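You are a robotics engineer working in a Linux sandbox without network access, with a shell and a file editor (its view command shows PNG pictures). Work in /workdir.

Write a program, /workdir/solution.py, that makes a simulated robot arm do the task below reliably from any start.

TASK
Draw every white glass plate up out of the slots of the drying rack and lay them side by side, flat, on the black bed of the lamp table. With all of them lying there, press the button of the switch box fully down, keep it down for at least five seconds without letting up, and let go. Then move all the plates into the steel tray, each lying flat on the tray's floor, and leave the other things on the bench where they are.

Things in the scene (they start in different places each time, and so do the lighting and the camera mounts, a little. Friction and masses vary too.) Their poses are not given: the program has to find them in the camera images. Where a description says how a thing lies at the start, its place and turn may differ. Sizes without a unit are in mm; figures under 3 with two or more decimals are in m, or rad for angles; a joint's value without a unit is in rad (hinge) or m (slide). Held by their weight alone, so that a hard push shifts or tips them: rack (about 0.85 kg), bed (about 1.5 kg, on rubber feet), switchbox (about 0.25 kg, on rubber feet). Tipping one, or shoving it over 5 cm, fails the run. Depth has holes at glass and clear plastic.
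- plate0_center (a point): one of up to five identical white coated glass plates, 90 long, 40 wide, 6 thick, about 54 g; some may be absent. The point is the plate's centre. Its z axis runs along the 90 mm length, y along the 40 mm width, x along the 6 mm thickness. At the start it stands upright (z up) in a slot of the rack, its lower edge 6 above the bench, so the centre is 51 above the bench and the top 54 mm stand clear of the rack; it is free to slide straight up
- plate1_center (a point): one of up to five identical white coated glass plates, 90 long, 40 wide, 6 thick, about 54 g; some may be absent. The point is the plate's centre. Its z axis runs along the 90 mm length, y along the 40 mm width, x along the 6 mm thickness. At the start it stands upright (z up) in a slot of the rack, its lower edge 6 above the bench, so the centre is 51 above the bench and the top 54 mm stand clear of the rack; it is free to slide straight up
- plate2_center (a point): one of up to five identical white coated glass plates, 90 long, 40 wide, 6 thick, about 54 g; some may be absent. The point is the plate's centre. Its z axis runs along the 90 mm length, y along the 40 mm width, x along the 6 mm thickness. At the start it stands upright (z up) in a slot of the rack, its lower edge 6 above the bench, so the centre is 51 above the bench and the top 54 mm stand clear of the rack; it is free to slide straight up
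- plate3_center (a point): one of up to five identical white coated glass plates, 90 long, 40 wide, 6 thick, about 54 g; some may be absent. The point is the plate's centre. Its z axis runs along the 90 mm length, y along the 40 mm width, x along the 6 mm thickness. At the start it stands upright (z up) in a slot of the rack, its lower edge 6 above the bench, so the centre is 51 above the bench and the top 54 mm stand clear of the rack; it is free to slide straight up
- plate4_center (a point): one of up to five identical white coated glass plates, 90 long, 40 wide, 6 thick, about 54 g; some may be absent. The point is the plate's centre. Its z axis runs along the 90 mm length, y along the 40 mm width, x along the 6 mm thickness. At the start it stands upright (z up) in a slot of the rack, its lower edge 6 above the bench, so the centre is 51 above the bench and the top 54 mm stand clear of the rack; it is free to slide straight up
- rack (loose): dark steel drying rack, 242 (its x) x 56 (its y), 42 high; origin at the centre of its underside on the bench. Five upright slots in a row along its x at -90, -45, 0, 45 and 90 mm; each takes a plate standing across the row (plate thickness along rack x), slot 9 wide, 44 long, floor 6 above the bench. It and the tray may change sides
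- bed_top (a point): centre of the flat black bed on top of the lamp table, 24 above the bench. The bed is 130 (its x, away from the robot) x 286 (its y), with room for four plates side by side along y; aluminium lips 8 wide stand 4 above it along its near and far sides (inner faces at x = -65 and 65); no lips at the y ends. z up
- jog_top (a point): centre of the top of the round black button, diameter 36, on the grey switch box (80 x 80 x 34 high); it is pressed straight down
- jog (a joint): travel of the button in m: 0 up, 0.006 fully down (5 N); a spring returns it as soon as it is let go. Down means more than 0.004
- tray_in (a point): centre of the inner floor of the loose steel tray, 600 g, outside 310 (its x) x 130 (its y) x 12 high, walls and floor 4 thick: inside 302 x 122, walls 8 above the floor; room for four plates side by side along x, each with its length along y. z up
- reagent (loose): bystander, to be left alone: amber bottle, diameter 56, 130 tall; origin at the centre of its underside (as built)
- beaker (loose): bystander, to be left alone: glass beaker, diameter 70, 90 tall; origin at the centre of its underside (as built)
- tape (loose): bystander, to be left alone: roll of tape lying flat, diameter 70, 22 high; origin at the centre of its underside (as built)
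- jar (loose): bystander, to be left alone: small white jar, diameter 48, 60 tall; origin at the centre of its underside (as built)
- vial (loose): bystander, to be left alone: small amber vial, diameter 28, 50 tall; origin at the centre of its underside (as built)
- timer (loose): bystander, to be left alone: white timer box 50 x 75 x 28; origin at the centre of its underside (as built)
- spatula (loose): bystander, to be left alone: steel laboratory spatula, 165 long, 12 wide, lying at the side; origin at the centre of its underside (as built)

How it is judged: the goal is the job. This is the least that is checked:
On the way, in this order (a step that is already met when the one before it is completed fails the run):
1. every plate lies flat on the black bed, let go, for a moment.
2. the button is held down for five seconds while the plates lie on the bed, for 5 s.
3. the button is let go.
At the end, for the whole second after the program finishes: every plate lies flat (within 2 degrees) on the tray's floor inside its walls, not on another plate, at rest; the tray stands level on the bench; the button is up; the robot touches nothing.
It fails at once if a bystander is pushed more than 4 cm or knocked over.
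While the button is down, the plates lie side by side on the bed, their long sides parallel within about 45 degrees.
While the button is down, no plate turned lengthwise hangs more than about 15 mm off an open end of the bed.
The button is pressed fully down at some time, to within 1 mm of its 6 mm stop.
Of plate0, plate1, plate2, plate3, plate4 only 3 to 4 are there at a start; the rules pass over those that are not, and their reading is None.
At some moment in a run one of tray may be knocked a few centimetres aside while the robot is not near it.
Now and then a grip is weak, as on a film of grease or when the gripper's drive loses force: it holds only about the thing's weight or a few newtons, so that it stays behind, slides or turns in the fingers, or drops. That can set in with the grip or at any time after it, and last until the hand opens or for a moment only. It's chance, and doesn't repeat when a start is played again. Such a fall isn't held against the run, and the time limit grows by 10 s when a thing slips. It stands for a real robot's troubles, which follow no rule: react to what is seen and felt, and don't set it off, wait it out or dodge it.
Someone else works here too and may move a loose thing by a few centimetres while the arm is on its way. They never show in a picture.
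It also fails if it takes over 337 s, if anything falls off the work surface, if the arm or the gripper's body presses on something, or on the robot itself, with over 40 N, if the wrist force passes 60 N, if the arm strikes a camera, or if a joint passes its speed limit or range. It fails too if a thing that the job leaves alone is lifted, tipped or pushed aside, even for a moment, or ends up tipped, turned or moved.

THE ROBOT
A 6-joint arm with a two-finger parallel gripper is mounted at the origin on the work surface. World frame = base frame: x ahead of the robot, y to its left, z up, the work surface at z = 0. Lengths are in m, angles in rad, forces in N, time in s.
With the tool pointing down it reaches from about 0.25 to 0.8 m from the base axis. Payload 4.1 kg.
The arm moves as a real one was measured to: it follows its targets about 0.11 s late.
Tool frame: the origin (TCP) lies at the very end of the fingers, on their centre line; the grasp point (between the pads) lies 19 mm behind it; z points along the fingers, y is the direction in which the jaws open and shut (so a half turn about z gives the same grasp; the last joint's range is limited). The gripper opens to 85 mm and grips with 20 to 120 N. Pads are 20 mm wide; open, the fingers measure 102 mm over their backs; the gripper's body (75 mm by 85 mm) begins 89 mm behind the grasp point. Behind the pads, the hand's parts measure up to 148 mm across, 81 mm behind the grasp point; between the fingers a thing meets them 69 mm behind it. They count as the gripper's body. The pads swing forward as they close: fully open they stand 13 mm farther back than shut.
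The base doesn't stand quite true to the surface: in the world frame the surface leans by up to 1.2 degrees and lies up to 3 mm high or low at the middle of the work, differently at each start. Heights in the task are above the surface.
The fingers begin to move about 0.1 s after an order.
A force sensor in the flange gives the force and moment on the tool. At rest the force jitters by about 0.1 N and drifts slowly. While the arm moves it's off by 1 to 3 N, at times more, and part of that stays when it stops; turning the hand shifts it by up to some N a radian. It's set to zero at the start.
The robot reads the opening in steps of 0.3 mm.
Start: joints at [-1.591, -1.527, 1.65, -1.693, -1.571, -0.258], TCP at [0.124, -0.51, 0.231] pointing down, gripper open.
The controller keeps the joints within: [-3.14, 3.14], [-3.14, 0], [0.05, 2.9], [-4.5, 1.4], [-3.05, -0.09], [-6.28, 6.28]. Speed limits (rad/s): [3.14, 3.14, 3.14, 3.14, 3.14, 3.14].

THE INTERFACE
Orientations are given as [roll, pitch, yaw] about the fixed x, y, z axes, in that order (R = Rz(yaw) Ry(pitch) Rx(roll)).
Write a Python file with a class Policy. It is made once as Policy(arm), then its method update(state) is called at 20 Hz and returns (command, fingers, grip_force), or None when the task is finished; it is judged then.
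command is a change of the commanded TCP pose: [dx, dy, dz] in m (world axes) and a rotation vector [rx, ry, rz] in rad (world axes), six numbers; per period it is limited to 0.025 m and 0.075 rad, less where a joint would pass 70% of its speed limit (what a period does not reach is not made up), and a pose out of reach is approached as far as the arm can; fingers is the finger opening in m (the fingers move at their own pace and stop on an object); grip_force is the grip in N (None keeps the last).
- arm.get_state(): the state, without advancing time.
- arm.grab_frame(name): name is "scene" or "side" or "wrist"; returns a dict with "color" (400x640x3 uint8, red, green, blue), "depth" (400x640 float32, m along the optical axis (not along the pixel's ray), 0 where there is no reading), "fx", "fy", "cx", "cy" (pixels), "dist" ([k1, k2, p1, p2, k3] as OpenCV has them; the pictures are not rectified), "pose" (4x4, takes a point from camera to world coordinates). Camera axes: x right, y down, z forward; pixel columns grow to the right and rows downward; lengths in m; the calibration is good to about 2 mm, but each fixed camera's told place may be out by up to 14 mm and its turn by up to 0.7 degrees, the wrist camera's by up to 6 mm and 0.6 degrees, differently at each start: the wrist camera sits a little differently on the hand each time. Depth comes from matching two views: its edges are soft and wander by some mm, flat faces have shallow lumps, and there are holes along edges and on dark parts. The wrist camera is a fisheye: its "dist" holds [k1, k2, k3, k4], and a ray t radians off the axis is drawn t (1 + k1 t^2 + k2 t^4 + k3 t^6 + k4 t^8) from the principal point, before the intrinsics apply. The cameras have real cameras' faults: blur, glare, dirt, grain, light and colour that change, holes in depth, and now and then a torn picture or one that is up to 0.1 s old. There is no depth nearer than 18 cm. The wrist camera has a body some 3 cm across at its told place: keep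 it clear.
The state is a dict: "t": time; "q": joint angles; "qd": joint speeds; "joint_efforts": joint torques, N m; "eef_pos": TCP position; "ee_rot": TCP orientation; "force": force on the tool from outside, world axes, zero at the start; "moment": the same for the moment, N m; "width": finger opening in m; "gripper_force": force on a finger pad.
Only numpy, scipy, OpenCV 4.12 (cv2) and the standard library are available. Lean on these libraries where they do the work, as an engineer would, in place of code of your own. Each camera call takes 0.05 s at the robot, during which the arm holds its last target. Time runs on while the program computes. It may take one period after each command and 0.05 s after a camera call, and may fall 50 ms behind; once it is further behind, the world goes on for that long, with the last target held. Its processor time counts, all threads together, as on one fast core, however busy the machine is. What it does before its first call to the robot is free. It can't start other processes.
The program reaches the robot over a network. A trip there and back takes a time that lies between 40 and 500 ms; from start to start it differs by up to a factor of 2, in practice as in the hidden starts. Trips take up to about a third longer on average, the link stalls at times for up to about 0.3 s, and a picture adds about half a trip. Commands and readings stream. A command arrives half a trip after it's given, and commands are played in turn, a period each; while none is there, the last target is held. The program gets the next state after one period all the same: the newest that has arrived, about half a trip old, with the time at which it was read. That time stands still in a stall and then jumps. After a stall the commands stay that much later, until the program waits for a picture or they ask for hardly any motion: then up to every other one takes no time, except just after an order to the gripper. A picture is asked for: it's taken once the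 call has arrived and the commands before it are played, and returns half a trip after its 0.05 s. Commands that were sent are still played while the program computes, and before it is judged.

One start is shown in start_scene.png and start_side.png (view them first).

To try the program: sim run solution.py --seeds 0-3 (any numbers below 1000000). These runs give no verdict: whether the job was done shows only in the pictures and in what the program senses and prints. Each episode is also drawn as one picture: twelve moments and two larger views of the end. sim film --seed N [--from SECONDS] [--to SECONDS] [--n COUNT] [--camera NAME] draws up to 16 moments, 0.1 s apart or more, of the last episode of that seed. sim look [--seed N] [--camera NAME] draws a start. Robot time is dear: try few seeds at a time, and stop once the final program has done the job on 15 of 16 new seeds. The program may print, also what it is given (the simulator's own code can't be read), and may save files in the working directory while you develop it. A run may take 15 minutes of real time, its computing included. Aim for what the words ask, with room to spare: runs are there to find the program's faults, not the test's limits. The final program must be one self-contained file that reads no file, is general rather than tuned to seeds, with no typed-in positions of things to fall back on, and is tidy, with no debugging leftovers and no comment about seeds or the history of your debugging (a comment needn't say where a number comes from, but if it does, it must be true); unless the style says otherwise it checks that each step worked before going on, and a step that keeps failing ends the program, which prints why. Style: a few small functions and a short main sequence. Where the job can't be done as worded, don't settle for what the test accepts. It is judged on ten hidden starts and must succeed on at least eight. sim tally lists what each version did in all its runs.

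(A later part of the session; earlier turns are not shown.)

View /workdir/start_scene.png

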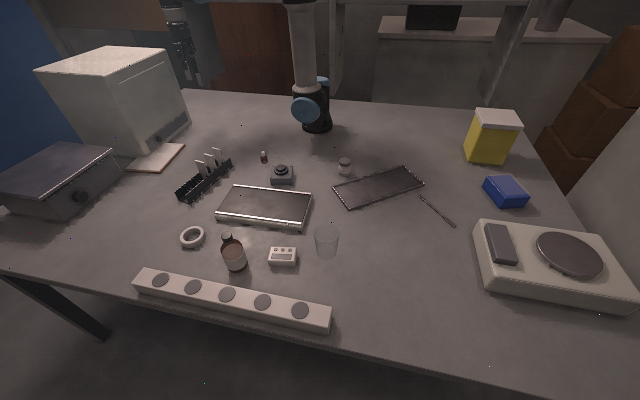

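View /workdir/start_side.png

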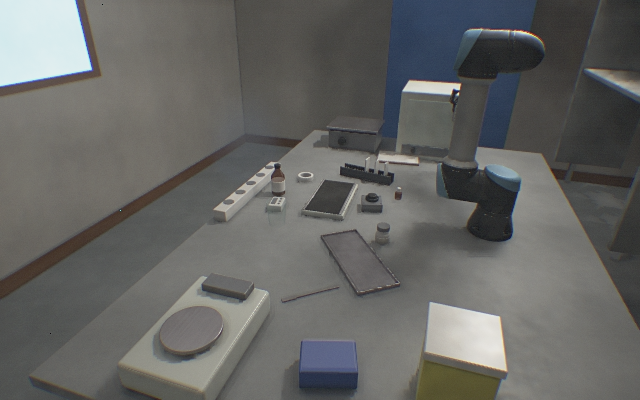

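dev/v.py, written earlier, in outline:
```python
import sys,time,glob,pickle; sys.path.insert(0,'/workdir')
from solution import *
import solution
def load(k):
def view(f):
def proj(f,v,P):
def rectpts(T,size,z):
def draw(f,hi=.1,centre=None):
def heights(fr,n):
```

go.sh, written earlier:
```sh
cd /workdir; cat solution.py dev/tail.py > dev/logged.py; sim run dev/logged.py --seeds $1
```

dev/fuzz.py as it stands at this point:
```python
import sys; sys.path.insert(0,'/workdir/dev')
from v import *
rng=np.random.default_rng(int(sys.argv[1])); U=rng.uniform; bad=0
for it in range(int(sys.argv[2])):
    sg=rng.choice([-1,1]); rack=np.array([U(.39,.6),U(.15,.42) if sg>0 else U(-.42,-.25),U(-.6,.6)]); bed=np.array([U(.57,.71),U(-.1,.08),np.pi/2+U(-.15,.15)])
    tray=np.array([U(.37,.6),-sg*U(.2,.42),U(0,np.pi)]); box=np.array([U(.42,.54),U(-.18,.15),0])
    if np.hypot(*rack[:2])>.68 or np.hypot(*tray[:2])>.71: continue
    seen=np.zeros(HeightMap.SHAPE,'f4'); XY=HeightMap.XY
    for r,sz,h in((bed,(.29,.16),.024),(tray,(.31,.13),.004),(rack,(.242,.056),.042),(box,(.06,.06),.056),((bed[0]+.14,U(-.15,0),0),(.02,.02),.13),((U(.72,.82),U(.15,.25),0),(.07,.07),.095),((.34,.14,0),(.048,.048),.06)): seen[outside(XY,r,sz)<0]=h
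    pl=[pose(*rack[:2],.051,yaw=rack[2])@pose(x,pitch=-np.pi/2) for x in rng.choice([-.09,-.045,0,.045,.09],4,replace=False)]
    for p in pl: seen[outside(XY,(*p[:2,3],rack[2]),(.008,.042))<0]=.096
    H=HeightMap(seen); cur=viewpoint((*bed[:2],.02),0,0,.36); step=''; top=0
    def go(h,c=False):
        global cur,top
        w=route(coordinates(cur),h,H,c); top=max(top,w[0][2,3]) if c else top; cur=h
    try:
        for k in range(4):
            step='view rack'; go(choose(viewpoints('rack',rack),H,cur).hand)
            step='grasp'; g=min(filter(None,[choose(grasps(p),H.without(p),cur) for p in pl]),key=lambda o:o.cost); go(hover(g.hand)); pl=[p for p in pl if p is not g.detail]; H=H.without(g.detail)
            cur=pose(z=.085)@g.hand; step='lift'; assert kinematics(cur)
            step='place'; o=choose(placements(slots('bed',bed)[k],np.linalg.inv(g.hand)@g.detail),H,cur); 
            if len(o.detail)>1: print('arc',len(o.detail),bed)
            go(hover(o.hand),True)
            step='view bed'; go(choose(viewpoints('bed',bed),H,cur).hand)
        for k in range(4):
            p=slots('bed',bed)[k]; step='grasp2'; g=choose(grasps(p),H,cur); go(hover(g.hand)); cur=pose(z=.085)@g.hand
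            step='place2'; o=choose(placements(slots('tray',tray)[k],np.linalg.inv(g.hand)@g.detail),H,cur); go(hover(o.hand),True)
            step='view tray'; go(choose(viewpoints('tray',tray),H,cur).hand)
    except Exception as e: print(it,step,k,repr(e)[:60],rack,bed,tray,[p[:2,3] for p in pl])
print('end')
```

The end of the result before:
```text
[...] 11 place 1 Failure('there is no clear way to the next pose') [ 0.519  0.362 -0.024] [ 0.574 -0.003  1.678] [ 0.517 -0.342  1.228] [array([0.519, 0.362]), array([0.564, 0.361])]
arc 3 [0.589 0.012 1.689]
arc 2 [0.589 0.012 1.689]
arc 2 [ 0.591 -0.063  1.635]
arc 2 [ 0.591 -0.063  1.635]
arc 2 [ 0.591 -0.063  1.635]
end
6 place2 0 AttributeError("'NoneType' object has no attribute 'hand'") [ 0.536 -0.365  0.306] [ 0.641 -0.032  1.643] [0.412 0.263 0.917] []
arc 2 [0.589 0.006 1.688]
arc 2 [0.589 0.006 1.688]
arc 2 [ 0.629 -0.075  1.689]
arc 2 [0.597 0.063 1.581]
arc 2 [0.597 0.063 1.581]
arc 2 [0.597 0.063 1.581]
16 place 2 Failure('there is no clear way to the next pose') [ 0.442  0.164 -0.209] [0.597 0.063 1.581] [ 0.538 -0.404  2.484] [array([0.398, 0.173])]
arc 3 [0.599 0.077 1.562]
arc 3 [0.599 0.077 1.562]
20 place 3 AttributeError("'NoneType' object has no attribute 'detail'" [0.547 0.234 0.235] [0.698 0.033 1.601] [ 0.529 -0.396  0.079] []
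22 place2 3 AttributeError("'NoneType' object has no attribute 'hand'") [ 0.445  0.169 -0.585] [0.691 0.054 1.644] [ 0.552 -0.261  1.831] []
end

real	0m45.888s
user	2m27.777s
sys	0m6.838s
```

```bash
cd /workdir; python3 - <<'E'
s=open('dev/fuzz.py').read()
s=s.replace("    seen=np.zeros","""    XY=HeightMap.XY; beak=(U(.72,.82),U(.15,.25),0)
    if sum((outside(XY,r,sz)<.008)*1 for r,sz in((bed,(.29,.16)),(tray,(.31,.13)),(rack,(.242,.056)),(box,(.08,.08)),(beak,(.07,.07)),((.34,.14,0),(.048,.048)))).max()>1: continue
    seen=np.zeros""").replace("((U(.72,.82),U(.15,.25),0),","(beak,").replace("print('arc',len(o.detail),bed)","print(it,'arc',k,len(o.detail),bed,box,rack)")
open('dev/fuzz.py','w').write(s)
E
time (for i in 1 2 3 4; do OMP_NUM_THREADS=1 python3 dev/fuzz.py $i 120 & done; wait)
```

```text
end
end
56 place 2 Failure('there is no clear way to the next pose') [ 0.566 -0.294  0.565] [ 0.571 -0.022  1.506] [0.395 0.362 1.072] [array([ 0.604, -0.27 ])]
end
37 place 2 Failure('there is no clear way to the next pose') [0.484 0.376 0.429] [0.575 0.033 1.663] [ 0.509 -0.294  2.433] [array([0.566, 0.413])]
end

real	0m51.471s
user	2m41.917s
sys	0m14.646s
```

```bash
cd /workdir; bash dev/go.sh 7,8,2,20
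```

```text
seed 7: ran (160.18 s, 2.51 s of it while the program computed)
  peaks (forces smoothed over 0.04 s; joint_speed as a share of its limit): {'wrist_N': 21.36, 'joint_speed': 0.57}; upsets: ['tray knocked at 13.7 s']
  printed:
      0.0-  9.4 f3 survey {'bed': [0.638, -0.001, 1.61], 'tray': [0.483, 0.284, 0.28], 'box': [0.448, -0.101, 1.96], 'rack': [0.408, -0.401, 0.14]}
      9.4- 17.0 f4 touch_bed [2.  1.  0.7]
     17.0- 19.3 f5 inspect ['rack'][ 0.413 -0.397  0.08 ] (412 -397 49.7 nz0.003) (457 -395 50.7 nz0.000) (501 -391 50.7 nz0.009)
     19.3- 25.1 f6 pick ok [ 0.5  -0.39  0.06  3.14  0.79  0.09] w37.0
    in hand [  -1.    5. 1000.    1.    0.   -0.]
    lay 1 [ 0.  -0.  -0.6]
     25.1- 32.8 f7 lay 
     32.8- 35.2 f8 inspect ['bed'][ 0.641 -0.004  1.612] (636 98 27.4 nz1.000)
     35.2- 39.4 f9 inspect ['rack'][ 0.411 -0.398  0.08 ] (454 -391 46.9 nz0.014) (410 -397 48.0 nz0.007)
     39.4- 45.3 f10 pick ok [ 0.41 -0.4   0.05  3.14  0.79 -3.06] w36.8
    in hand [  -2.    5. 1000.    1.    0.   -1.]
    lay 1 [ 0.   0.  -0.5]
     45.3- 54.3 f11 lay 
     54.3- 56.7 f12 inspect ['bed'][ 0.641 -0.004  1.614] (640 30 27.4 nz1.000) (636 98 27.6 nz1.000)
     56.7- 61.0 f13 inspect ['rack'][ 0.405 -0.399  0.08 ] (455 -392 47.1 nz0.005)
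     61.0- 66.7 f14 pick ok [ 0.45 -0.39  0.05  3.14  0.79 -3.05] w36.8
    in hand [  -5.   10. 1000.    2.    0.   -1.]
    lay 1 [ 0.  -0.  -0.5]
     66.7- 75.7 f15 lay 
     75.7- 78.1 f16 inspect ['bed'][ 0.641 -0.004  1.615] (641 -37 27.7 nz1.000) (640 30 27.5 nz1.000) (636 98 27.4 nz1.000)
     78.1- 80.2 f17 inspect ['rack'][ 0.409 -0.4    0.08 ] 
    button True 0.04888645263512512
    push [-4.4701  1.8729  9.9625]
    push [-4.3216  1.8692 10.3974] 0.04890114049266824
     80.2- 95.7 f18 hold_button 
     95.7- 97.0 f19 inspect ['bed'][ 0.641 -0.004  1.613] (640 30 27.5 nz1.000) (636 98 27.5 nz1.000) (641 -37 27.6 nz1.000)
     97.0-102.7 f20 pick ok [0.64 0.1  0.02 3.14 0.   0.04] w37.3
    in hand [   1.    1. 1000.    1.   -0.   -0.]
    105.7-107.2 f22 inspect ['tray'][0.437 0.3   0.244] 
    in hand [  -1.   -0. 1000.   -0.   -0.    0.]
    lay 1 [-0.   0.   0.1]
    102.7-112.3 f23 lay 
    112.3-113.6 f24 inspect ['tray'][0.437 0.299 0.243] (338 274 7.5 nz1.000)
    113.6-116.1 f25 inspect ['bed'][ 0.641 -0.004  1.613] (639 30 27.5 nz1.000) (641 -37 27.7 nz1.000)
    116.1-121.9 f26 pick ok [0.64 0.03 0.02 3.14 0.   0.02] w37.3
    in hand [   0.   -0. 1000.   -1.    0.   -0.]
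    lay 1 [-0.  -0.   0.2]
    121.9-128.3 f27 lay 
    128.3-129.6 f28 inspect ['tray'][0.436 0.299 0.243] (338 275 7.5 nz1.000) (404 291 7.6 nz1.000)
    129.6-132.1 f29 inspect ['bed'][ 0.641 -0.004  1.615] (641 -37 27.7 nz1.000)
    At 138 s the plate slipped while it was lifted; trying again.
    132.1-137.8 f30 pick FAILED
    137.8-140.3 f31 inspect ['tray'][0.437 0.3   0.242] (404 291 7.7 nz1.000) (338 274 7.5 nz1.000)
    140.3-142.8 f32 inspect ['bed'][ 0.641 -0.004  1.614] (641 -37 27.7 nz1.000)
    142.8-148.4 f33 pick ok [ 0.64 -0.04  0.02  3.14  0.    0.01] w38.3
    in hand [  -1.    1. 1000.    0.   -0.   -0.]
    lay 1 [0.  0.  0.3]
    148.4-154.9 f34 lay 
    154.9-156.2 f35 inspect ['tray'][0.437 0.3   0.243] (404 291 7.6 nz1.000) (338 275 7.6 nz1.000) (469 307 7.9 nz1.000)
    156.2-158.8 f36 inspect ['bed'][ 0.641 -0.004  1.616] 
    Done: 3 plates lie in the tray.
    /workdir/data/run_7899917768.pkl real 376
seed 8: ran (52.4 s, 1.23 s of it while the program computed)
  peaks (forces smoothed over 0.04 s; joint_speed as a share of its limit): {'wrist_N': 13.58, 'joint_speed': 0.49}; upsets: ['bed was moved 16 mm at 12.5 s', 'tray knocked at 27.4 s']
  printed:
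      0.0-  9.2 f3 survey {'bed': [0.638, -0.079, 1.54], 'tray': [0.593, -0.349, 2.73], 'box': [0.483, 0.006, 1.54], 'rack': [0.448, 0.416, 0.56]}
      9.2- 15.7 f4 touch_bed [ 2.2 -0.9 -0.2]
     15.7- 19.8 f5 inspect ['rack'][0.451 0.417 0.56 ] (451 416 51.6 nz0.002) (413 392 51.1 nz0.004) (375 367 51.2 nz0.012)
     19.8- 25.4 f6 pick ok [ 0.38  0.36  0.06  3.14  0.79 -2.57] w36.8
    in hand [ -24.    7. 1000.    3.   -0.   -1.]
     31.1- 33.2 f8 inspect ['bed'][ 0.646 -0.063  1.557] (538 -224 0.7 nz0.982)
    in hand [   1.   -3. 1000.    0.    0.   -0.]
    lay 1 [ 0.   0.  -0.7]
     25.4- 39.1 f9 lay 
     39.1- 41.2 f10 inspect ['bed'][ 0.646 -0.062  1.557] (644 -165 27.6 nz1.000)
     41.2- 45.5 f11 inspect ['rack'][0.45  0.414 0.56 ] (450 417 51.1 nz-0.001) (413 392 51.1 nz0.003)
     45.5- 51.0 f12 pick ok [ 0.41  0.39  0.06  3.14  0.79 -2.56] w36.8
    Stopped at 51 s: there is no clear way to the next pose
    /workdir/data/run_7657110305.pkl real 133
seed 2: ran (153.72 s, 2.4 s of it while the program computed)
  peaks (forces smoothed over 0.04 s; joint_speed as a share of its limit): {'wrist_N': 20.12, 'joint_speed': 0.54}; upsets: ['bed was moved 19 mm at 13.0 s', 'tray knocked at 47.3 s']
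  printed:
      0.0-  9.4 f3 survey {'bed': [0.692, -0.105, 1.61], 'tray': [0.382, -0.255, 0.56], 'box': [0.467, -0.03, 1.75], 'rack': [0.562, 0.21, 2.66]}
      9.4- 15.9 f4 touch_bed [-0.6 -3.3 -2.9]
     15.9- 19.6 f5 inspect ['rack'][0.565 0.21  2.66 ] (603 191 51.2 nz0.003) (644 172 51.1 nz0.005) (484 255 51.8 nz-0.004)
     19.6- 25.4 f6 pick ok [0.48 0.25 0.06 3.14 0.79 2.65] w36.8
    in hand [  -5.   11. 1000.    1.    0.   -1.]
     29.9- 32.2 f8 inspect ['bed'][ 0.713 -0.11   1.604] 
    in hand [  -1.   -6. 1000.    0.    0.    0.]
    lay 1 [ 0.   0.  -1.1]
     25.4- 38.2 f9 lay 
     38.2- 40.2 f10 inspect ['bed'][ 0.713 -0.11   1.603] (715 -212 27.6 nz1.000)
     40.2- 44.0 f11 inspect ['rack'][0.563 0.211 2.66 ] (642 167 49.9 nz-0.003) (603 190 51.6 nz0.002)
     44.0- 49.7 f12 pick ok [0.6  0.19 0.06 3.14 0.79 2.65] w36.8
    in hand [  -7.   12. 1000.    1.    0.   -1.]
    lay 1 [ 0.   0.  -0.7]
     49.7- 58.4 f13 lay 
     58.4- 60.5 f14 inspect ['bed'][ 0.713 -0.11   1.604] (714 -143 27.6 nz1.000) (716 -212 27.5 nz1.000)
     60.5- 64.4 f15 inspect ['rack'][0.566 0.211 2.66 ] (643 170 50.1 nz0.005)
     64.4- 70.2 f16 pick ok [0.64 0.17 0.06 3.14 0.79 2.65] w36.8
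    in hand [  -9.    2. 1000.    1.    1.   -1.]
    lay 1 [ 0.   0.  -0.7]
     70.2- 78.3 f17 lay 
     78.3- 80.5 f18 inspect ['bed'][ 0.713 -0.11   1.602] (713 -144 27.6 nz1.000) (711 -76 27.6 nz1.000) (716 -212 27.6 nz1.000)
     80.5- 84.5 f19 inspect ['rack'][0.564 0.211 2.66 ] 
    button True 0.04916114648082918
    push [-3.1341  1.0156  9.809 ]
    push [-3.6741  1.0255 10.6782] 0.049153081357416216
     84.5- 99.4 f20 hold_button 
     99.4-103.6 f21 inspect ['bed'][ 0.713 -0.11   1.604] (714 -144 27.7 nz1.000) (711 -76 27.7 nz1.000) (715 -212 27.7 nz1.000)
    103.6-109.2 f22 pick ok [ 0.71 -0.08  0.02  3.14  0.    0.02] w37.3
    in hand [  -0.    3. 1000.    0.    0.   -0.]
    112.2-113.9 f24 inspect ['tray'][ 0.428 -0.276  0.588] 
    in hand [  -1.   -2. 1000.   -0.   -0.   -0.]
    lay 1 [ 0.   0.  -0.9]
    109.2-119.2 f25 lay 
    119.2-120.6 f26 inspect ['tray'][ 0.428 -0.276  0.587] (343 -333 6.3 nz1.000)
    120.6-122.4 f27 inspect ['bed'][ 0.713 -0.11   1.601] (714 -143 27.8 nz1.000) (715 -212 27.6 nz1.000)
    122.4-128.0 f28 pick ok [ 0.71 -0.14  0.02  3.14  0.    0.  ] w37.3
    in hand [  -2.    1. 1000.    0.    0.   -0.]
    lay 1 [-0.   0.  -0.4]
    128.0-134.2 f29 lay 
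    134.2-135.6 f30 inspect ['tray'][ 0.428 -0.276  0.589] (400 -295 6.4 nz1.000) (343 -332 6.4 nz1.000)
    135.6-137.4 f31 inspect ['bed'][ 0.713 -0.11   1.605] (716 -212 27.6 nz1.000)
    137.4-143.1 f32 pick ok [ 0.72 -0.21  0.02  3.14  0.    0.01] w37.3
    in hand [  -3.    1. 1000.    0.    0.   -0.]
    lay 1 [ 0.   0.  -0.4]
    143.1-149.1 f33 lay 
    149.1-150.5 f34 inspect ['tray'][ 0.428 -0.276  0.59 ] (399 -295 6.4 nz1.000) (455 -258 6.4 nz1.000) (342 -332 6.4 nz1.000)
    150.5-152.3 f35 inspect ['bed'][ 0.713 -0.11   1.603] 
    Done: 3 plates lie in the tray.
    /workdir/data/run_7882938974.pkl real 359
seed 20: ran (76.74 s, 1.43 s of it while the program computed)
  peaks (forces smoothed over 0.04 s; joint_speed as a share of its limit): {'wrist_N': 22.67, 'joint_speed': 0.49}; upsets: ['bed was moved 26 mm at 10.8 s']
  printed:
      0.0-  9.3 f3 survey {'bed': [0.61, 0.048, 1.61], 'tray': [0.575, 0.398, 0.7], 'box': [0.5, -0.162, 1.05], 'rack': [0.445, -0.357, 0.14]}
      9.3- 16.3 f4 touch_bed [-0.6  0.8  2.4]
     16.3- 20.4 f5 inspect ['rack'][ 0.442 -0.356  0.2  ] (485 -350 47.8 nz0.004) (352 -373 48.2 nz0.014) (397 -366 48.5 nz0.007)
     20.4- 26.0 f6 pick ok [ 0.35 -0.37  0.05  3.14  0.79 -2.97] w36.8
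    in hand [  -5.   -1. 1000.    1.    1.   -1.]
    lay 1 [ 0.   0.  -0.1]
     26.0- 34.7 f7 lay 
     34.7- 37.1 f8 inspect ['bed'][0.591 0.062 1.62 ] (585 165 27.3 nz1.000)
     37.1- 39.2 f9 inspect ['rack'][ 0.448 -0.358  0.2  ] (399 -367 49.9 nz0.000) (488 -352 48.3 nz0.008) (518 -350 2.7 nz1.000)
     39.2- 45.0 f10 pick ok [ 0.49 -0.35  0.06  3.14  0.79  0.17] w37.0
    in hand [  -3.    1. 1000.    2.    1.   -0.]
    lay 1 [-0.   0.  -0.7]
     45.0- 52.5 f11 lay 
     52.5- 55.0 f12 inspect ['bed'][0.591 0.062 1.618] (589 96 27.6 nz1.000) (585 165 27.3 nz1.000)
     55.0- 57.0 f13 inspect ['rack'][ 0.443 -0.361  0.2  ] (399 -367 49.4 nz0.003) (442 -360 2.7 nz1.000)
     57.0- 62.8 f14 pick ok [ 0.4  -0.37  0.06  3.14  0.79  0.18] w37.0
    in hand [  -5.    5. 1000.    2.    0.   -0.]
    lay 1 [ 0.  -0.  -0.9]
     62.8- 70.6 f15 lay 
     70.6- 73.1 f16 inspect ['bed'][0.591 0.062 1.617] (589 96 27.5 nz1.000) (592 29 27.6 nz1.000) (585 165 27.3 nz1.000)
     73.1- 75.2 f17 inspect ['rack'][ 0.448 -0.358  0.2  ] (372 -379 3.0 nz1.000)
    Stopped at 75 s: no plate can be reached with room for the fingers
    /workdir/data/run_7706262685.pkl real 182
seed 2 drawn, picture: /workdir/pics/film_14_2.png
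seed 7 drawn, picture: /workdir/pics/film_14_7.png
seed 8 drawn, picture: /workdir/pics/film_14_8.png
seed 20 drawn, picture: /workdir/pics/film_14_20.png
4 run
```

```bash
cd /workdir; python3 - <<'E'
import sys; sys.path.insert(0,'/workdir/dev')
from v import *
fr,log=load('7768')
for a,b in((135.6,137.8),(146.0,147.2)):
  for r in log[(log[:,0]>a)&(log[:,0]<b)][::2]: print(round(r[0],2),np.round([r[3]*1e3,r[11]*1e3],2),r[4:7].round(1),round(r[7]*1000,1),round(r[8],1))
for k,t in(('0305',12.5),('8974',13.0),('2685',10.8)):
    fr,log=load(k); r=log[np.argmin(abs(log[:,0]-t))]; print(k,r[1:4],fr[4]['rects']['bed'],fr[4]['st']['t'],fr[4]['hand'][:3,3])
fr,log=load('0305'); H=heights(fr,12); showh(H); r=log[-1]; hand=np.linalg.inv(fr[-1]['bench'])@pose(*r[9:15]); st=coordinates(hand,r[14]); print(st)
end=coordinates(fr[9]['hand']@pose(y=.068),st[5]); print(end)
for fl in(.2,.3):
  a,b=st.copy(),end.copy();a[2]=b[2]=fl
  for c in np.linspace(a,b,16):
    k=kinematics(pose(*c)); print(c,k and k[0],round(arm_clearance(pose(*c),H),3))
E
python3 - <<'E'
import sys; sys.path.insert(0,'/workdir/dev')
from v import *
for k in('7768','0305','8974','2685','5042'):
    fr,log=load(k)
    for i,f in enumerate(fr[4:]):
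        v=view(f); bg=np.median(v.grey[abs(v.points[...,2])<.003]); o=[]
        for p in find_plates(v,f['rects'],f['hand'][:3,3],.3):
            own=apply(np.linalg.inv(p),v.points); m=(outside(own,(0,0,0),PLATE)<-.003)&(abs(own[...,2]-.003)<.003)
            o.append('%s z%.0f %.2f(%d)'%('U' if is_steep(p) else 'F',p[2,3]*1e3,np.median(v.grey[m])/bg,np.median(v.grey[m])))
        print(k,i+4,o)
E
```

```text
135.65 [24.82 23.48] [-2.5  0.1 -0.2] 58.1 0.0
135.75 [23.84 23.48] [-2.7  0.1 -0.2] 58.1 0.0
135.85 [23.52 23.48] [-2.4 -0.2 -0.2] 58.1 0.0
135.96 [23.48 23.48] [-2.7  0.3  0.4] 58.1 0.0
136.05 [23.48 23.48] [-2.6 -0.2  0.3] 55.5 0.0
136.16 [23.48 23.48] [-2.7  1.6  2.7] 39.6 2.6
136.25 [23.89 23.48] [-3.4  0.2  4.3] 37.3 30.8
136.35 [23.89 23.94] [-3.3  0.2  4. ] 37.3 30.8
136.46 [23.67 27.44] [-3.3  0.7  0.1] 39.8 2.4
136.55 [23.58 33.78] [-3.   0.7 -0.4] 39.6 4.2
136.66 [25.04 42.3 ] [-2.9  0.4 -1.2] 39.6 4.8
136.75 [28.88 52.33] [-3.2  1.2 -1.6] 34.2 0.0
136.85 [35.63 63.2 ] [-3.4  0.3 -1.4] 9.8 0.0
136.95 [44.41 74.24] [-3.1  0.3 -1.2] 0.0 0.0
137.05 [54.56 84.77] [-2.4  0.4 -1.6] 0.0 0.0
137.15 [65.42 94.13] [-2.2  0.6 -0.5] 0.0 0.0
137.25 [ 76.3  101.65] [-2.4  0.9 -0.6] 0.0 0.0
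137.35 [ 86.56 106.65] [-2.5  1.1  0.2] 0.0 0.0
137.46 [ 96.18 108.47] [-2.2  1.1 -0. ] 0.0 0.0
137.55 [102.49 108.47] [-2.7  0.8 -0.3] 0.0 0.0
137.65 [106.81 108.47] [-3.1  1.  -0.8] 0.0 0.0
137.75 [108.26 108.47] [-2.9  0.4  0.1] 0.0 0.0
146.02 [27.04 24.04] [-2.5  0.8  0.1] 58.1 0.0
146.11 [26.06 23.47] [-2.7  0.8 -0.4] 58.1 0.0
146.22 [24.84 23.47] [-3.   0.7 -0.2] 58.1 0.0
146.31 [23.94 23.47] [-2.5  0.9 -0.2] 58.1 0.0
146.42 [23.52 23.47] [-2.   0.9  0.1] 58.1 0.0
146.51 [23.48 23.47] [-2.1  0.9 -0.1] 58.1 0.0
146.62 [23.47 23.47] [-2.   0.9 -0.1] 54.5 0.0
146.71 [23.46 23.47] [-2.1  0.6  0.4] 40.9 0.4
146.81 [23.89 23.47] [-3.2  1.   4.3] 37.3 30.9
146.91 [23.88 23.94] [-3.1  1.4  4.2] 37.3 30.9
147.01 [23.88 27.43] [-3.  1.  4.] 37.3 30.9
147.11 [23.93 33.77] [-2.2  0.9  1.5] 37.3 30.6
0305 [ 0.57  -0.085  0.172] [ 0.638 -0.079  1.54 ] 11.85 [ 0.558 -0.087  0.191]
8974 [ 0.624 -0.118  0.165] [ 0.692 -0.105  1.61 ] 12.2333 [ 0.613 -0.118  0.191]
2685 [0.528 0.039 0.259] [0.61  0.048 1.61 ] 11.725 [0.532 0.035 0.191]
[ 0.412  0.39   0.142  3.142  0.785 -2.563]
[ 0.581 -0.231  0.086  3.132 -0.809 -0.023]
[ 0.412  0.39   0.2    3.142  0.785 -2.563] [ 0.48  -1.699  2.347 -3.001 -1.501  3.072] 0.18
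[ 0.424  0.349  0.2    3.141  0.679 -2.394] [ 0.269 -1.788  2.311 -2.715 -1.277  2.758] 0.157
[ 0.435  0.307  0.2    3.14   0.573 -2.225] [ 0.118 -1.804  2.218 -2.407 -1.171  2.429] 0.214
[ 0.446  0.266  0.2    3.14   0.467 -2.055] [ 0.023 -1.766  2.098 -2.141 -1.166  2.127] 0.24
[ 0.457  0.224  0.2    3.139  0.36  -1.886] [-0.031 -1.704  1.977 -1.946 -1.225  1.872] 0.227
[ 0.469  0.183  0.2    3.138  0.254 -1.717] [-0.061 -1.642  1.874 -1.821 -1.318  1.658] 0.189
[ 0.48   0.142  0.2    3.138  0.148 -1.547] [-0.079 -1.595  1.803 -1.759 -1.424  1.467] 0.221
[ 0.491  0.1    0.2    3.137  0.041 -1.378] [-0.094 -1.57   1.77  -1.755 -1.532  1.284] 0.252
[ 0.502  0.059  0.2    3.136 -0.065 -1.208] [-0.114 -1.567  1.779 -1.808 -1.631  1.094] 0.201
[ 0.514  0.018  0.2    3.136 -0.171 -1.039] [-0.146 -1.584  1.827 -1.917 -1.708  0.887] 0.194
[ 0.525 -0.024  0.2    3.135 -0.278 -0.87 ] [-0.198 -1.615  1.905 -2.076 -1.747  0.654] 0.199
[ 0.536 -0.065  0.2    3.134 -0.384 -0.7  ] [-0.279 -1.648  1.999 -2.272 -1.731  0.395] 0.184
[ 0.547 -0.107  0.2    3.134 -0.49  -0.531] [-0.394 -1.673  2.093 -2.476 -1.643  0.121] 0.191
[ 0.559 -0.148  0.2    3.133 -0.596 -0.362] [-0.545 -1.675  2.169 -2.654 -1.477 -0.152] 0.226
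[ 0.57  -0.189  0.2    3.132 -0.703 -0.192] [-0.716 -1.643  2.21  -2.775 -1.25  -0.413] 0.219
[ 0.581 -0.231  0.2    3.132 -0.809 -0.023] [-0.879 -1.566  2.199 -2.813 -1.    -0.668] 0.22
[ 0.412  0.39   0.3    3.142  0.785 -2.563] [ 0.48  -1.841  2.164 -2.677 -1.501  3.072] 0.28
[ 0.424  0.349  0.3    3.141  0.679 -2.394] [ 0.269 -1.894  2.109 -2.408 -1.277  2.758] 0.257
[ 0.435  0.307  0.3    3.14   0.573 -2.225] [ 0.118 -1.877  2.004 -2.119 -1.171  2.429] 0.314
[ 0.446  0.266  0.3    3.14   0.467 -2.055] [ 0.023 -1.816  1.875 -1.868 -1.166  2.127] 0.34
[ 0.457  0.224  0.3    3.139  0.36  -1.886] [-0.031 -1.738  1.747 -1.682 -1.225  1.872] 0.327
[ 0.469  0.183  0.3    3.138  0.254 -1.717] [-0.061 -1.667  1.639 -1.562 -1.318  1.658] 0.289
[ 0.48   0.142  0.3    3.138  0.148 -1.547] [-0.079 -1.614  1.564 -1.502 -1.424  1.467] 0.321
[ 0.491  0.1    0.3    3.137  0.041 -1.378] [-0.094 -1.587  1.531 -1.499 -1.532  1.284] 0.352
[ 0.502  0.059  0.3    3.136 -0.065 -1.208] [-0.114 -1.587  1.542 -1.552 -1.631  1.094] 0.301
[ 0.514  0.018  0.3    3.136 -0.171 -1.039] [-0.146 -1.611  1.596 -1.659 -1.708  0.887] 0.294
[ 0.525 -0.024  0.3    3.135 -0.278 -0.87 ] [-0.198 -1.653  1.682 -1.815 -1.747  0.654] 0.299
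[ 0.536 -0.065  0.3    3.134 -0.384 -0.7  ] [-0.279 -1.702  1.785 -2.004 -1.731  0.395] 0.284
[ 0.547 -0.107  0.3    3.134 -0.49  -0.531] [-0.394 -1.744  1.887 -2.199 -1.643  0.121] 0.291
[ 0.559 -0.148  0.3    3.133 -0.596 -0.362] [-0.545 -1.767  1.973 -2.366 -1.477 -0.152] 0.326
[ 0.57  -0.189  0.3    3.132 -0.703 -0.192] [-0.716 -1.755  2.025 -2.478 -1.25  -0.413] 0.319
[ 0.581 -0.231  0.3    3.132 -0.809 -0.023] [-0.879 -1.694  2.029 -2.515 -1.    -0.668] 0.32
7768 4 ['F z33 0.67(75)']
7768 5 ['U z50 1.29(129)', 'U z51 1.30(130)', 'U z51 1.47(147)']
7768 6 ['U z50 1.32(140)']
7768 7 ['F z84 1.53(155)']
7768 8 ['F z27 1.60(175)']
7768 9 ['U z47 0.83(85)', 'U z48 0.54(56)']
7768 10 ['U z48 0.56(57)']
7768 11 ['F z83 1.51(145)']
7768 12 ['F z27 1.61(169)', 'F z28 1.64(172)']
7768 13 ['U z47 0.59(61)']
7768 14 ['U z48 0.55(57)', 'U z24 0.58(61)']
7768 15 ['F z83 1.53(141)', 'F z27 1.65(152)']
7768 16 ['F z28 1.59(161)', 'F z28 1.61(163)', 'F z27 1.63(166)']
7768 17 []
7768 18 []
7768 19 ['F z28 1.60(165)', 'F z28 1.63(167)', 'F z28 1.59(164)']
7768 20 ['F z28 1.48(156)', 'F z28 1.43(151)', 'F z28 1.52(161)']
7768 21 ['F z87 1.52(130)']
7768 22 ['F z194 1.48(127)']
7768 23 ['F z87 1.53(124)']
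7768 24 ['F z7 1.55(135)']
7768 25 ['F z27 1.62(168)', 'F z28 1.60(166)']
7768 26 ['F z28 1.47(161)', 'F z28 1.49(163)']
7768 27 ['F z87 1.47(122)', 'F z7 1.31(108)']
7768 28 ['F z7 1.55(135)', 'F z8 1.54(134)']
7768 29 ['F z28 1.57(169)']
7768 30 ['F z28 1.51(171)']
7768 31 ['F z8 1.50(133)', 'F z8 1.51(134)']
7768 32 ['F z28 1.58(171)']
7768 33 ['F z28 1.53(174)']
7768 34 ['F z87 1.49(131)', 'F z7 1.20(106)', 'F z7 1.49(132)']
7768 35 ['F z8 1.52(132)', 'F z8 1.54(134)', 'F z8 1.55(135)']
7768 36 []
0305 4 []
0305 5 ['U z52 1.12(127)', 'U z51 1.19(134)', 'U z51 1.33(151)']
0305 6 ['U z48 1.30(135)']
0305 7 ['F z83 1.44(178)']
0305 8 ['U z187 1.02(109)']
0305 9 ['F z82 1.50(184)']
0305 10 ['F z28 1.72(179)']
0305 11 ['U z51 1.14(127)', 'U z51 1.22(136)']
0305 12 ['U z51 1.33(137)']
8974 4 ['U z51 0.98(120)']
8974 5 ['U z51 0.94(112)', 'U z51 1.01(120)', 'U z52 0.94(112)']
8974 6 ['U z52 0.92(106)']
8974 7 ['F z84 1.67(190)', 'F z41 1.62(184)']
8974 8 ['U z185 1.35(162)', 'U z51 0.94(114)']
8974 9 ['F z84 1.67(188)']
8974 10 ['F z28 1.67(198)', 'U z51 0.93(110)']
8974 11 ['U z50 1.01(119)', 'U z52 0.95(113)']
8974 12 ['U z52 0.95(114)']
8974 13 ['F z84 1.68(186)', 'F z26 1.81(201)', 'F z41 1.62(179)', 'F z42 1.67(185)', 'F z42 1.64(181)']
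8974 14 ['F z28 1.67(192)', 'F z28 1.68(193)', 'F z2 1.50(172)', 'U z51 0.92(106)']
8974 15 ['U z50 0.99(117)']
8974 16 ['U z52 1.01(122)']
8974 17 ['F z84 1.71(188)', 'F z26 1.79(197)', 'F z26 1.75(192)', 'F z42 1.65(182)']
8974 18 ['F z28 1.67(188)', 'F z28 1.68(188)', 'F z28 1.68(189)', 'F z2 1.50(169)']
8974 19 []
8974 20 []
8974 21 ['F z28 1.67(189)', 'F z28 1.68(190)', 'F z28 1.68(190)']
8974 22 ['F z28 1.68(194)', 'F z28 1.70(197)', 'F z28 1.68(194)']
8974 23 ['F z87 1.44(134)']
8974 24 ['F z194 1.40(139)']
8974 25 ['F z87 1.43(131)']
8974 26 ['F z6 1.95(196)']
8974 27 ['F z28 1.67(192)', 'F z28 1.68(193)']
8974 28 ['F z28 1.66(190)', 'F z28 1.72(196)']
8974 29 ['F z87 1.42(128)', 'F z6 1.45(131)']
8974 30 ['F z6 1.81(183)', 'F z6 1.94(196)']
8974 31 ['F z28 1.67(198)']
8974 32 ['F z28 1.65(179)']
8974 33 ['F z87 1.41(139)', 'F z7 1.39(136)', 'F z7 1.76(173)']
8974 34 ['F z6 1.81(183)', 'F z6 1.74(176)', 'F z6 1.94(196)']
8974 35 []
2685 4 []
2685 5 ['U z48 1.30(95)', 'U z48 1.37(101)', 'U z49 1.36(100)']
2685 6 ['U z48 1.43(90)']
2685 7 ['F z84 1.50(122)']
2685 8 ['F z27 1.59(125)']
2685 9 ['U z50 0.67(55)', 'U z48 0.61(50)', 'F z3 0.34(28)']
2685 10 ['U z50 0.51(44)', 'F z3 0.48(42)', 'F z31 0.64(56)']
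2685 11 ['F z27 1.67(136)', 'F z84 1.59(129)']
2685 12 ['F z28 1.71(130)', 'F z27 1.58(120)']
2685 13 ['U z35 0.63(52)', 'U z49 0.57(47)', 'F z3 0.59(48)']
2685 14 ['U z49 0.45(37)', 'U z218 0.67(56)', 'F z2 1.08(92)', 'U z78 0.68(57)']
2685 15 ['F z84 1.59(126)', 'F z27 1.72(137)', 'F z27 1.62(129)', 'F z30 0.72(57)']
2685 16 ['F z28 1.74(127)', 'F z28 1.72(126)', 'F z27 1.61(118)']
2685 17 ['U z241 0.66(53)', 'F z3 1.21(99)']
5042 4 []
5042 5 ['U z49 1.09(86)', 'U z48 1.00(79)', 'U z49 0.95(75)', 'U z49 0.89(70)']
5042 6 ['U z49 0.94(71)']
5042 7 ['F z88 1.81(141)']
5042 8 ['F z27 1.75(128)']
5042 9 ['U z48 1.12(86)', 'U z48 1.03(79)', 'U z49 0.95(73)', 'U z-23 0.69(53)']
5042 10 ['U z49 0.99(78)', 'U z48 1.07(83)']
5042 11 ['F z27 1.83(137)', 'F z81 1.67(125)']
5042 12 ['F z28 1.76(125)', 'F z27 1.76(125)', 'F z1 3.51(250)']
5042 13 ['U z49 1.00(78)', 'U z49 1.09(85)']
5042 14 ['U z49 1.06(80)', 'F z23 0.43(32)']
5042 15 ['U z50 1.07(83)']
5042 16 ['F z83 1.71(122)', 'F z27 1.88(135)', 'F z27 1.87(134)']
5042 17 ['F z28 1.76(120)', 'F z28 1.77(121)', 'F z27 1.78(122)', 'F z22 0.35(24)']
5042 18 ['U z48 1.06(82)']
```

```bash
cd /workdir; python3 - <<'E'
import sys; sys.path.insert(0,'/workdir/dev')
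from v import *
fr,log=load('0305'); H=heights(fr,12); f=fr[12]; p=straighten(find_plates(view(f),f['rects'],(.413,.392),.03)[0]) if 0 else None
p=straighten(min(find_plates(view(f),f['rects'],(.413,.392),.11),key=lambda p:gap(p,f['hand'])))
g=choose(grasps(p),H.without(p),f['hand']); H=H.without(p); hand=pose(z=.085)@g.hand; st=coordinates(hand,-2.5); showh(H)
for i in range(4):
    o=choose(placements(slots('bed',f['rects']['bed'])[i],np.linalg.inv(g.hand)@p),H,hand); print(i,o and (o.cost,len(o.detail),coordinates(hover(o.detail[0]))))
    end=coordinates(hover(o.detail[0]),st[5])
    a,b=st.copy(),end.copy();a[2]=b[2]=.25
    print([ (round(kinematics(pose(*c))[0][2],2) if kinematics(pose(*c)) else None,round(float(arm_clearance(pose(*c),H)),3)) for c in np.linspace(a,b,16)])
E
```

```text
0 (np.float64(0.4088541252554266), 1, array([ 0.581, -0.163,  0.086,  3.142, -0.785, -0.014]))
[(np.float64(2.26), 0.23), (np.float64(2.21), 0.207), (np.float64(2.11), 0.254), (np.float64(1.99), 0.29), (np.float64(1.87), 0.277), (np.float64(1.76), 0.253), (np.float64(1.68), 0.268), (np.float64(1.65), 0.302), (np.float64(1.65), 0.302), (np.float64(1.7), 0.249), (np.float64(1.78), 0.241), (np.float64(1.88), 0.247), (np.float64(1.98), 0.237), (np.float64(2.08), 0.223), (np.float64(2.14), 0.278), (np.float64(2.17), 0.266)]
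1 (np.float64(0.612898171603202), 1, array([ 0.582, -0.095,  0.086,  3.142, -0.785, -0.014]))
[(np.float64(2.26), 0.23), (np.float64(2.21), 0.207), (np.float64(2.1), 0.209), (np.float64(1.98), 0.29), (np.float64(1.85), 0.293), (np.float64(1.75), 0.297), (np.float64(1.67), 0.276), (np.float64(1.63), 0.299), (np.float64(1.63), 0.303), (np.float64(1.67), 0.3), (np.float64(1.75), 0.25), (np.float64(1.85), 0.237), (np.float64(1.97), 0.206), (np.float64(2.08), 0.232), (np.float64(2.16), 0.216), (np.float64(2.22), 0.208)]
2 (np.float64(1.1506765078979673), 1, array([ 0.583, -0.027,  0.086,  3.142, -0.785, -0.014]))
[(np.float64(2.26), 0.23), (np.float64(2.2), 0.219), (np.float64(2.1), 0.209), (np.float64(1.97), 0.29), (np.float64(1.84), 0.293), (np.float64(1.73), 0.297), (np.float64(1.65), 0.3), (np.float64(1.6), 0.303), (np.float64(1.6), 0.303), (np.float64(1.64), 0.3), (np.float64(1.71), 0.296), (np.float64(1.82), 0.262), (np.float64(1.94), 0.232), (np.float64(2.06), 0.225), (np.float64(2.16), 0.188), (np.float64(2.24), 0.208)]
3 (np.float64(0.4088541252554266), 1, array([ 0.584,  0.041,  0.086,  3.142, -0.785, -0.014]))
[(np.float64(2.26), 0.23), (np.float64(2.19), 0.196), (np.float64(2.09), 0.2), (np.float64(1.96), 0.265), (np.float64(1.83), 0.294), (np.float64(1.71), 0.298), (np.float64(1.62), 0.301), (np.float64(1.57), 0.303), (np.float64(1.56), 0.303), (np.float64(1.59), 0.301), (np.float64(1.67), 0.297), (np.float64(1.77), 0.292), (np.float64(1.89), 0.29), (np.float64(2.02), 0.251), (np.float64(2.14), 0.235), (np.float64(2.23), 0.208)]
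```

```bash
cd /workdir; python3 - <<'E'
import sys; sys.path.insert(0,'/workdir/dev')
from v import *
fr,log=load('0305'); H=HeightMap()
for i,f in enumerate(fr):
    if i<4: f=dict(f,bench=fr[4]['bench'],mount=fr[4]['mount'])
    v=view(f); d=np.linalg.norm(v.points-f['hand'][:3,3],axis=2); m=v.solid&(d>(.08 if f['st']['width']<.045 and f['st']['width']>.03 else .055 if i>3 else 0)); H=H.updated(v.points[m])
    t=v.points[m&(v.points[...,2]>.14)&(v.points[...,2]<.25)&(abs(v.points[...,1])<.5)&(v.points[...,0]>.25)]; print(i,len(t),t[:3],np.nanmax(d[v.local[...,2]<.21]) if (v.local[...,2]<.21).any() else 0)
showh(H)
E
```

View /workdir/pics/v2.png

```text
0 998 [[ 1.306 -0.499  0.192]
 [ 1.3   -0.497  0.191]
 [ 1.297 -0.496  0.188]] 0.5280856332843281
1 0 [] 0.05788217739885401
2 0 [] 0.05409772119456312
3 1646 [[1.328 0.478 0.202]
 [1.336 0.481 0.203]
 [1.323 0.473 0.203]] 0.05619063082520827
4 0 [] 0.021951960433259136
5 3162 [[ 1.309 -0.341  0.141]
 [ 1.309 -0.339  0.144]
 [ 1.306 -0.332  0.143]] 0.6373205472537479
6 1634 [[ 1.311 -0.381  0.141]
 [ 1.311 -0.379  0.145]
 [ 1.306 -0.372  0.143]] 0.4723766100295227
7 0 [] 0.5189300889835002
8 0 [] 0.044799437914216506
9 0 [] 0.506836851229975
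10 1 [[ 0.536 -0.035  0.159]] 0.04111001605826997
11 2285 [[ 1.309 -0.337  0.141]
 [ 1.305 -0.33   0.14 ]
 [ 1.31  -0.336  0.145]] 0.6427256070429817
12 1709 [[ 1.314 -0.339  0.143]
 [ 1.311 -0.332  0.142]
 [ 1.315 -0.338  0.146]] 0.45615085535156535
```

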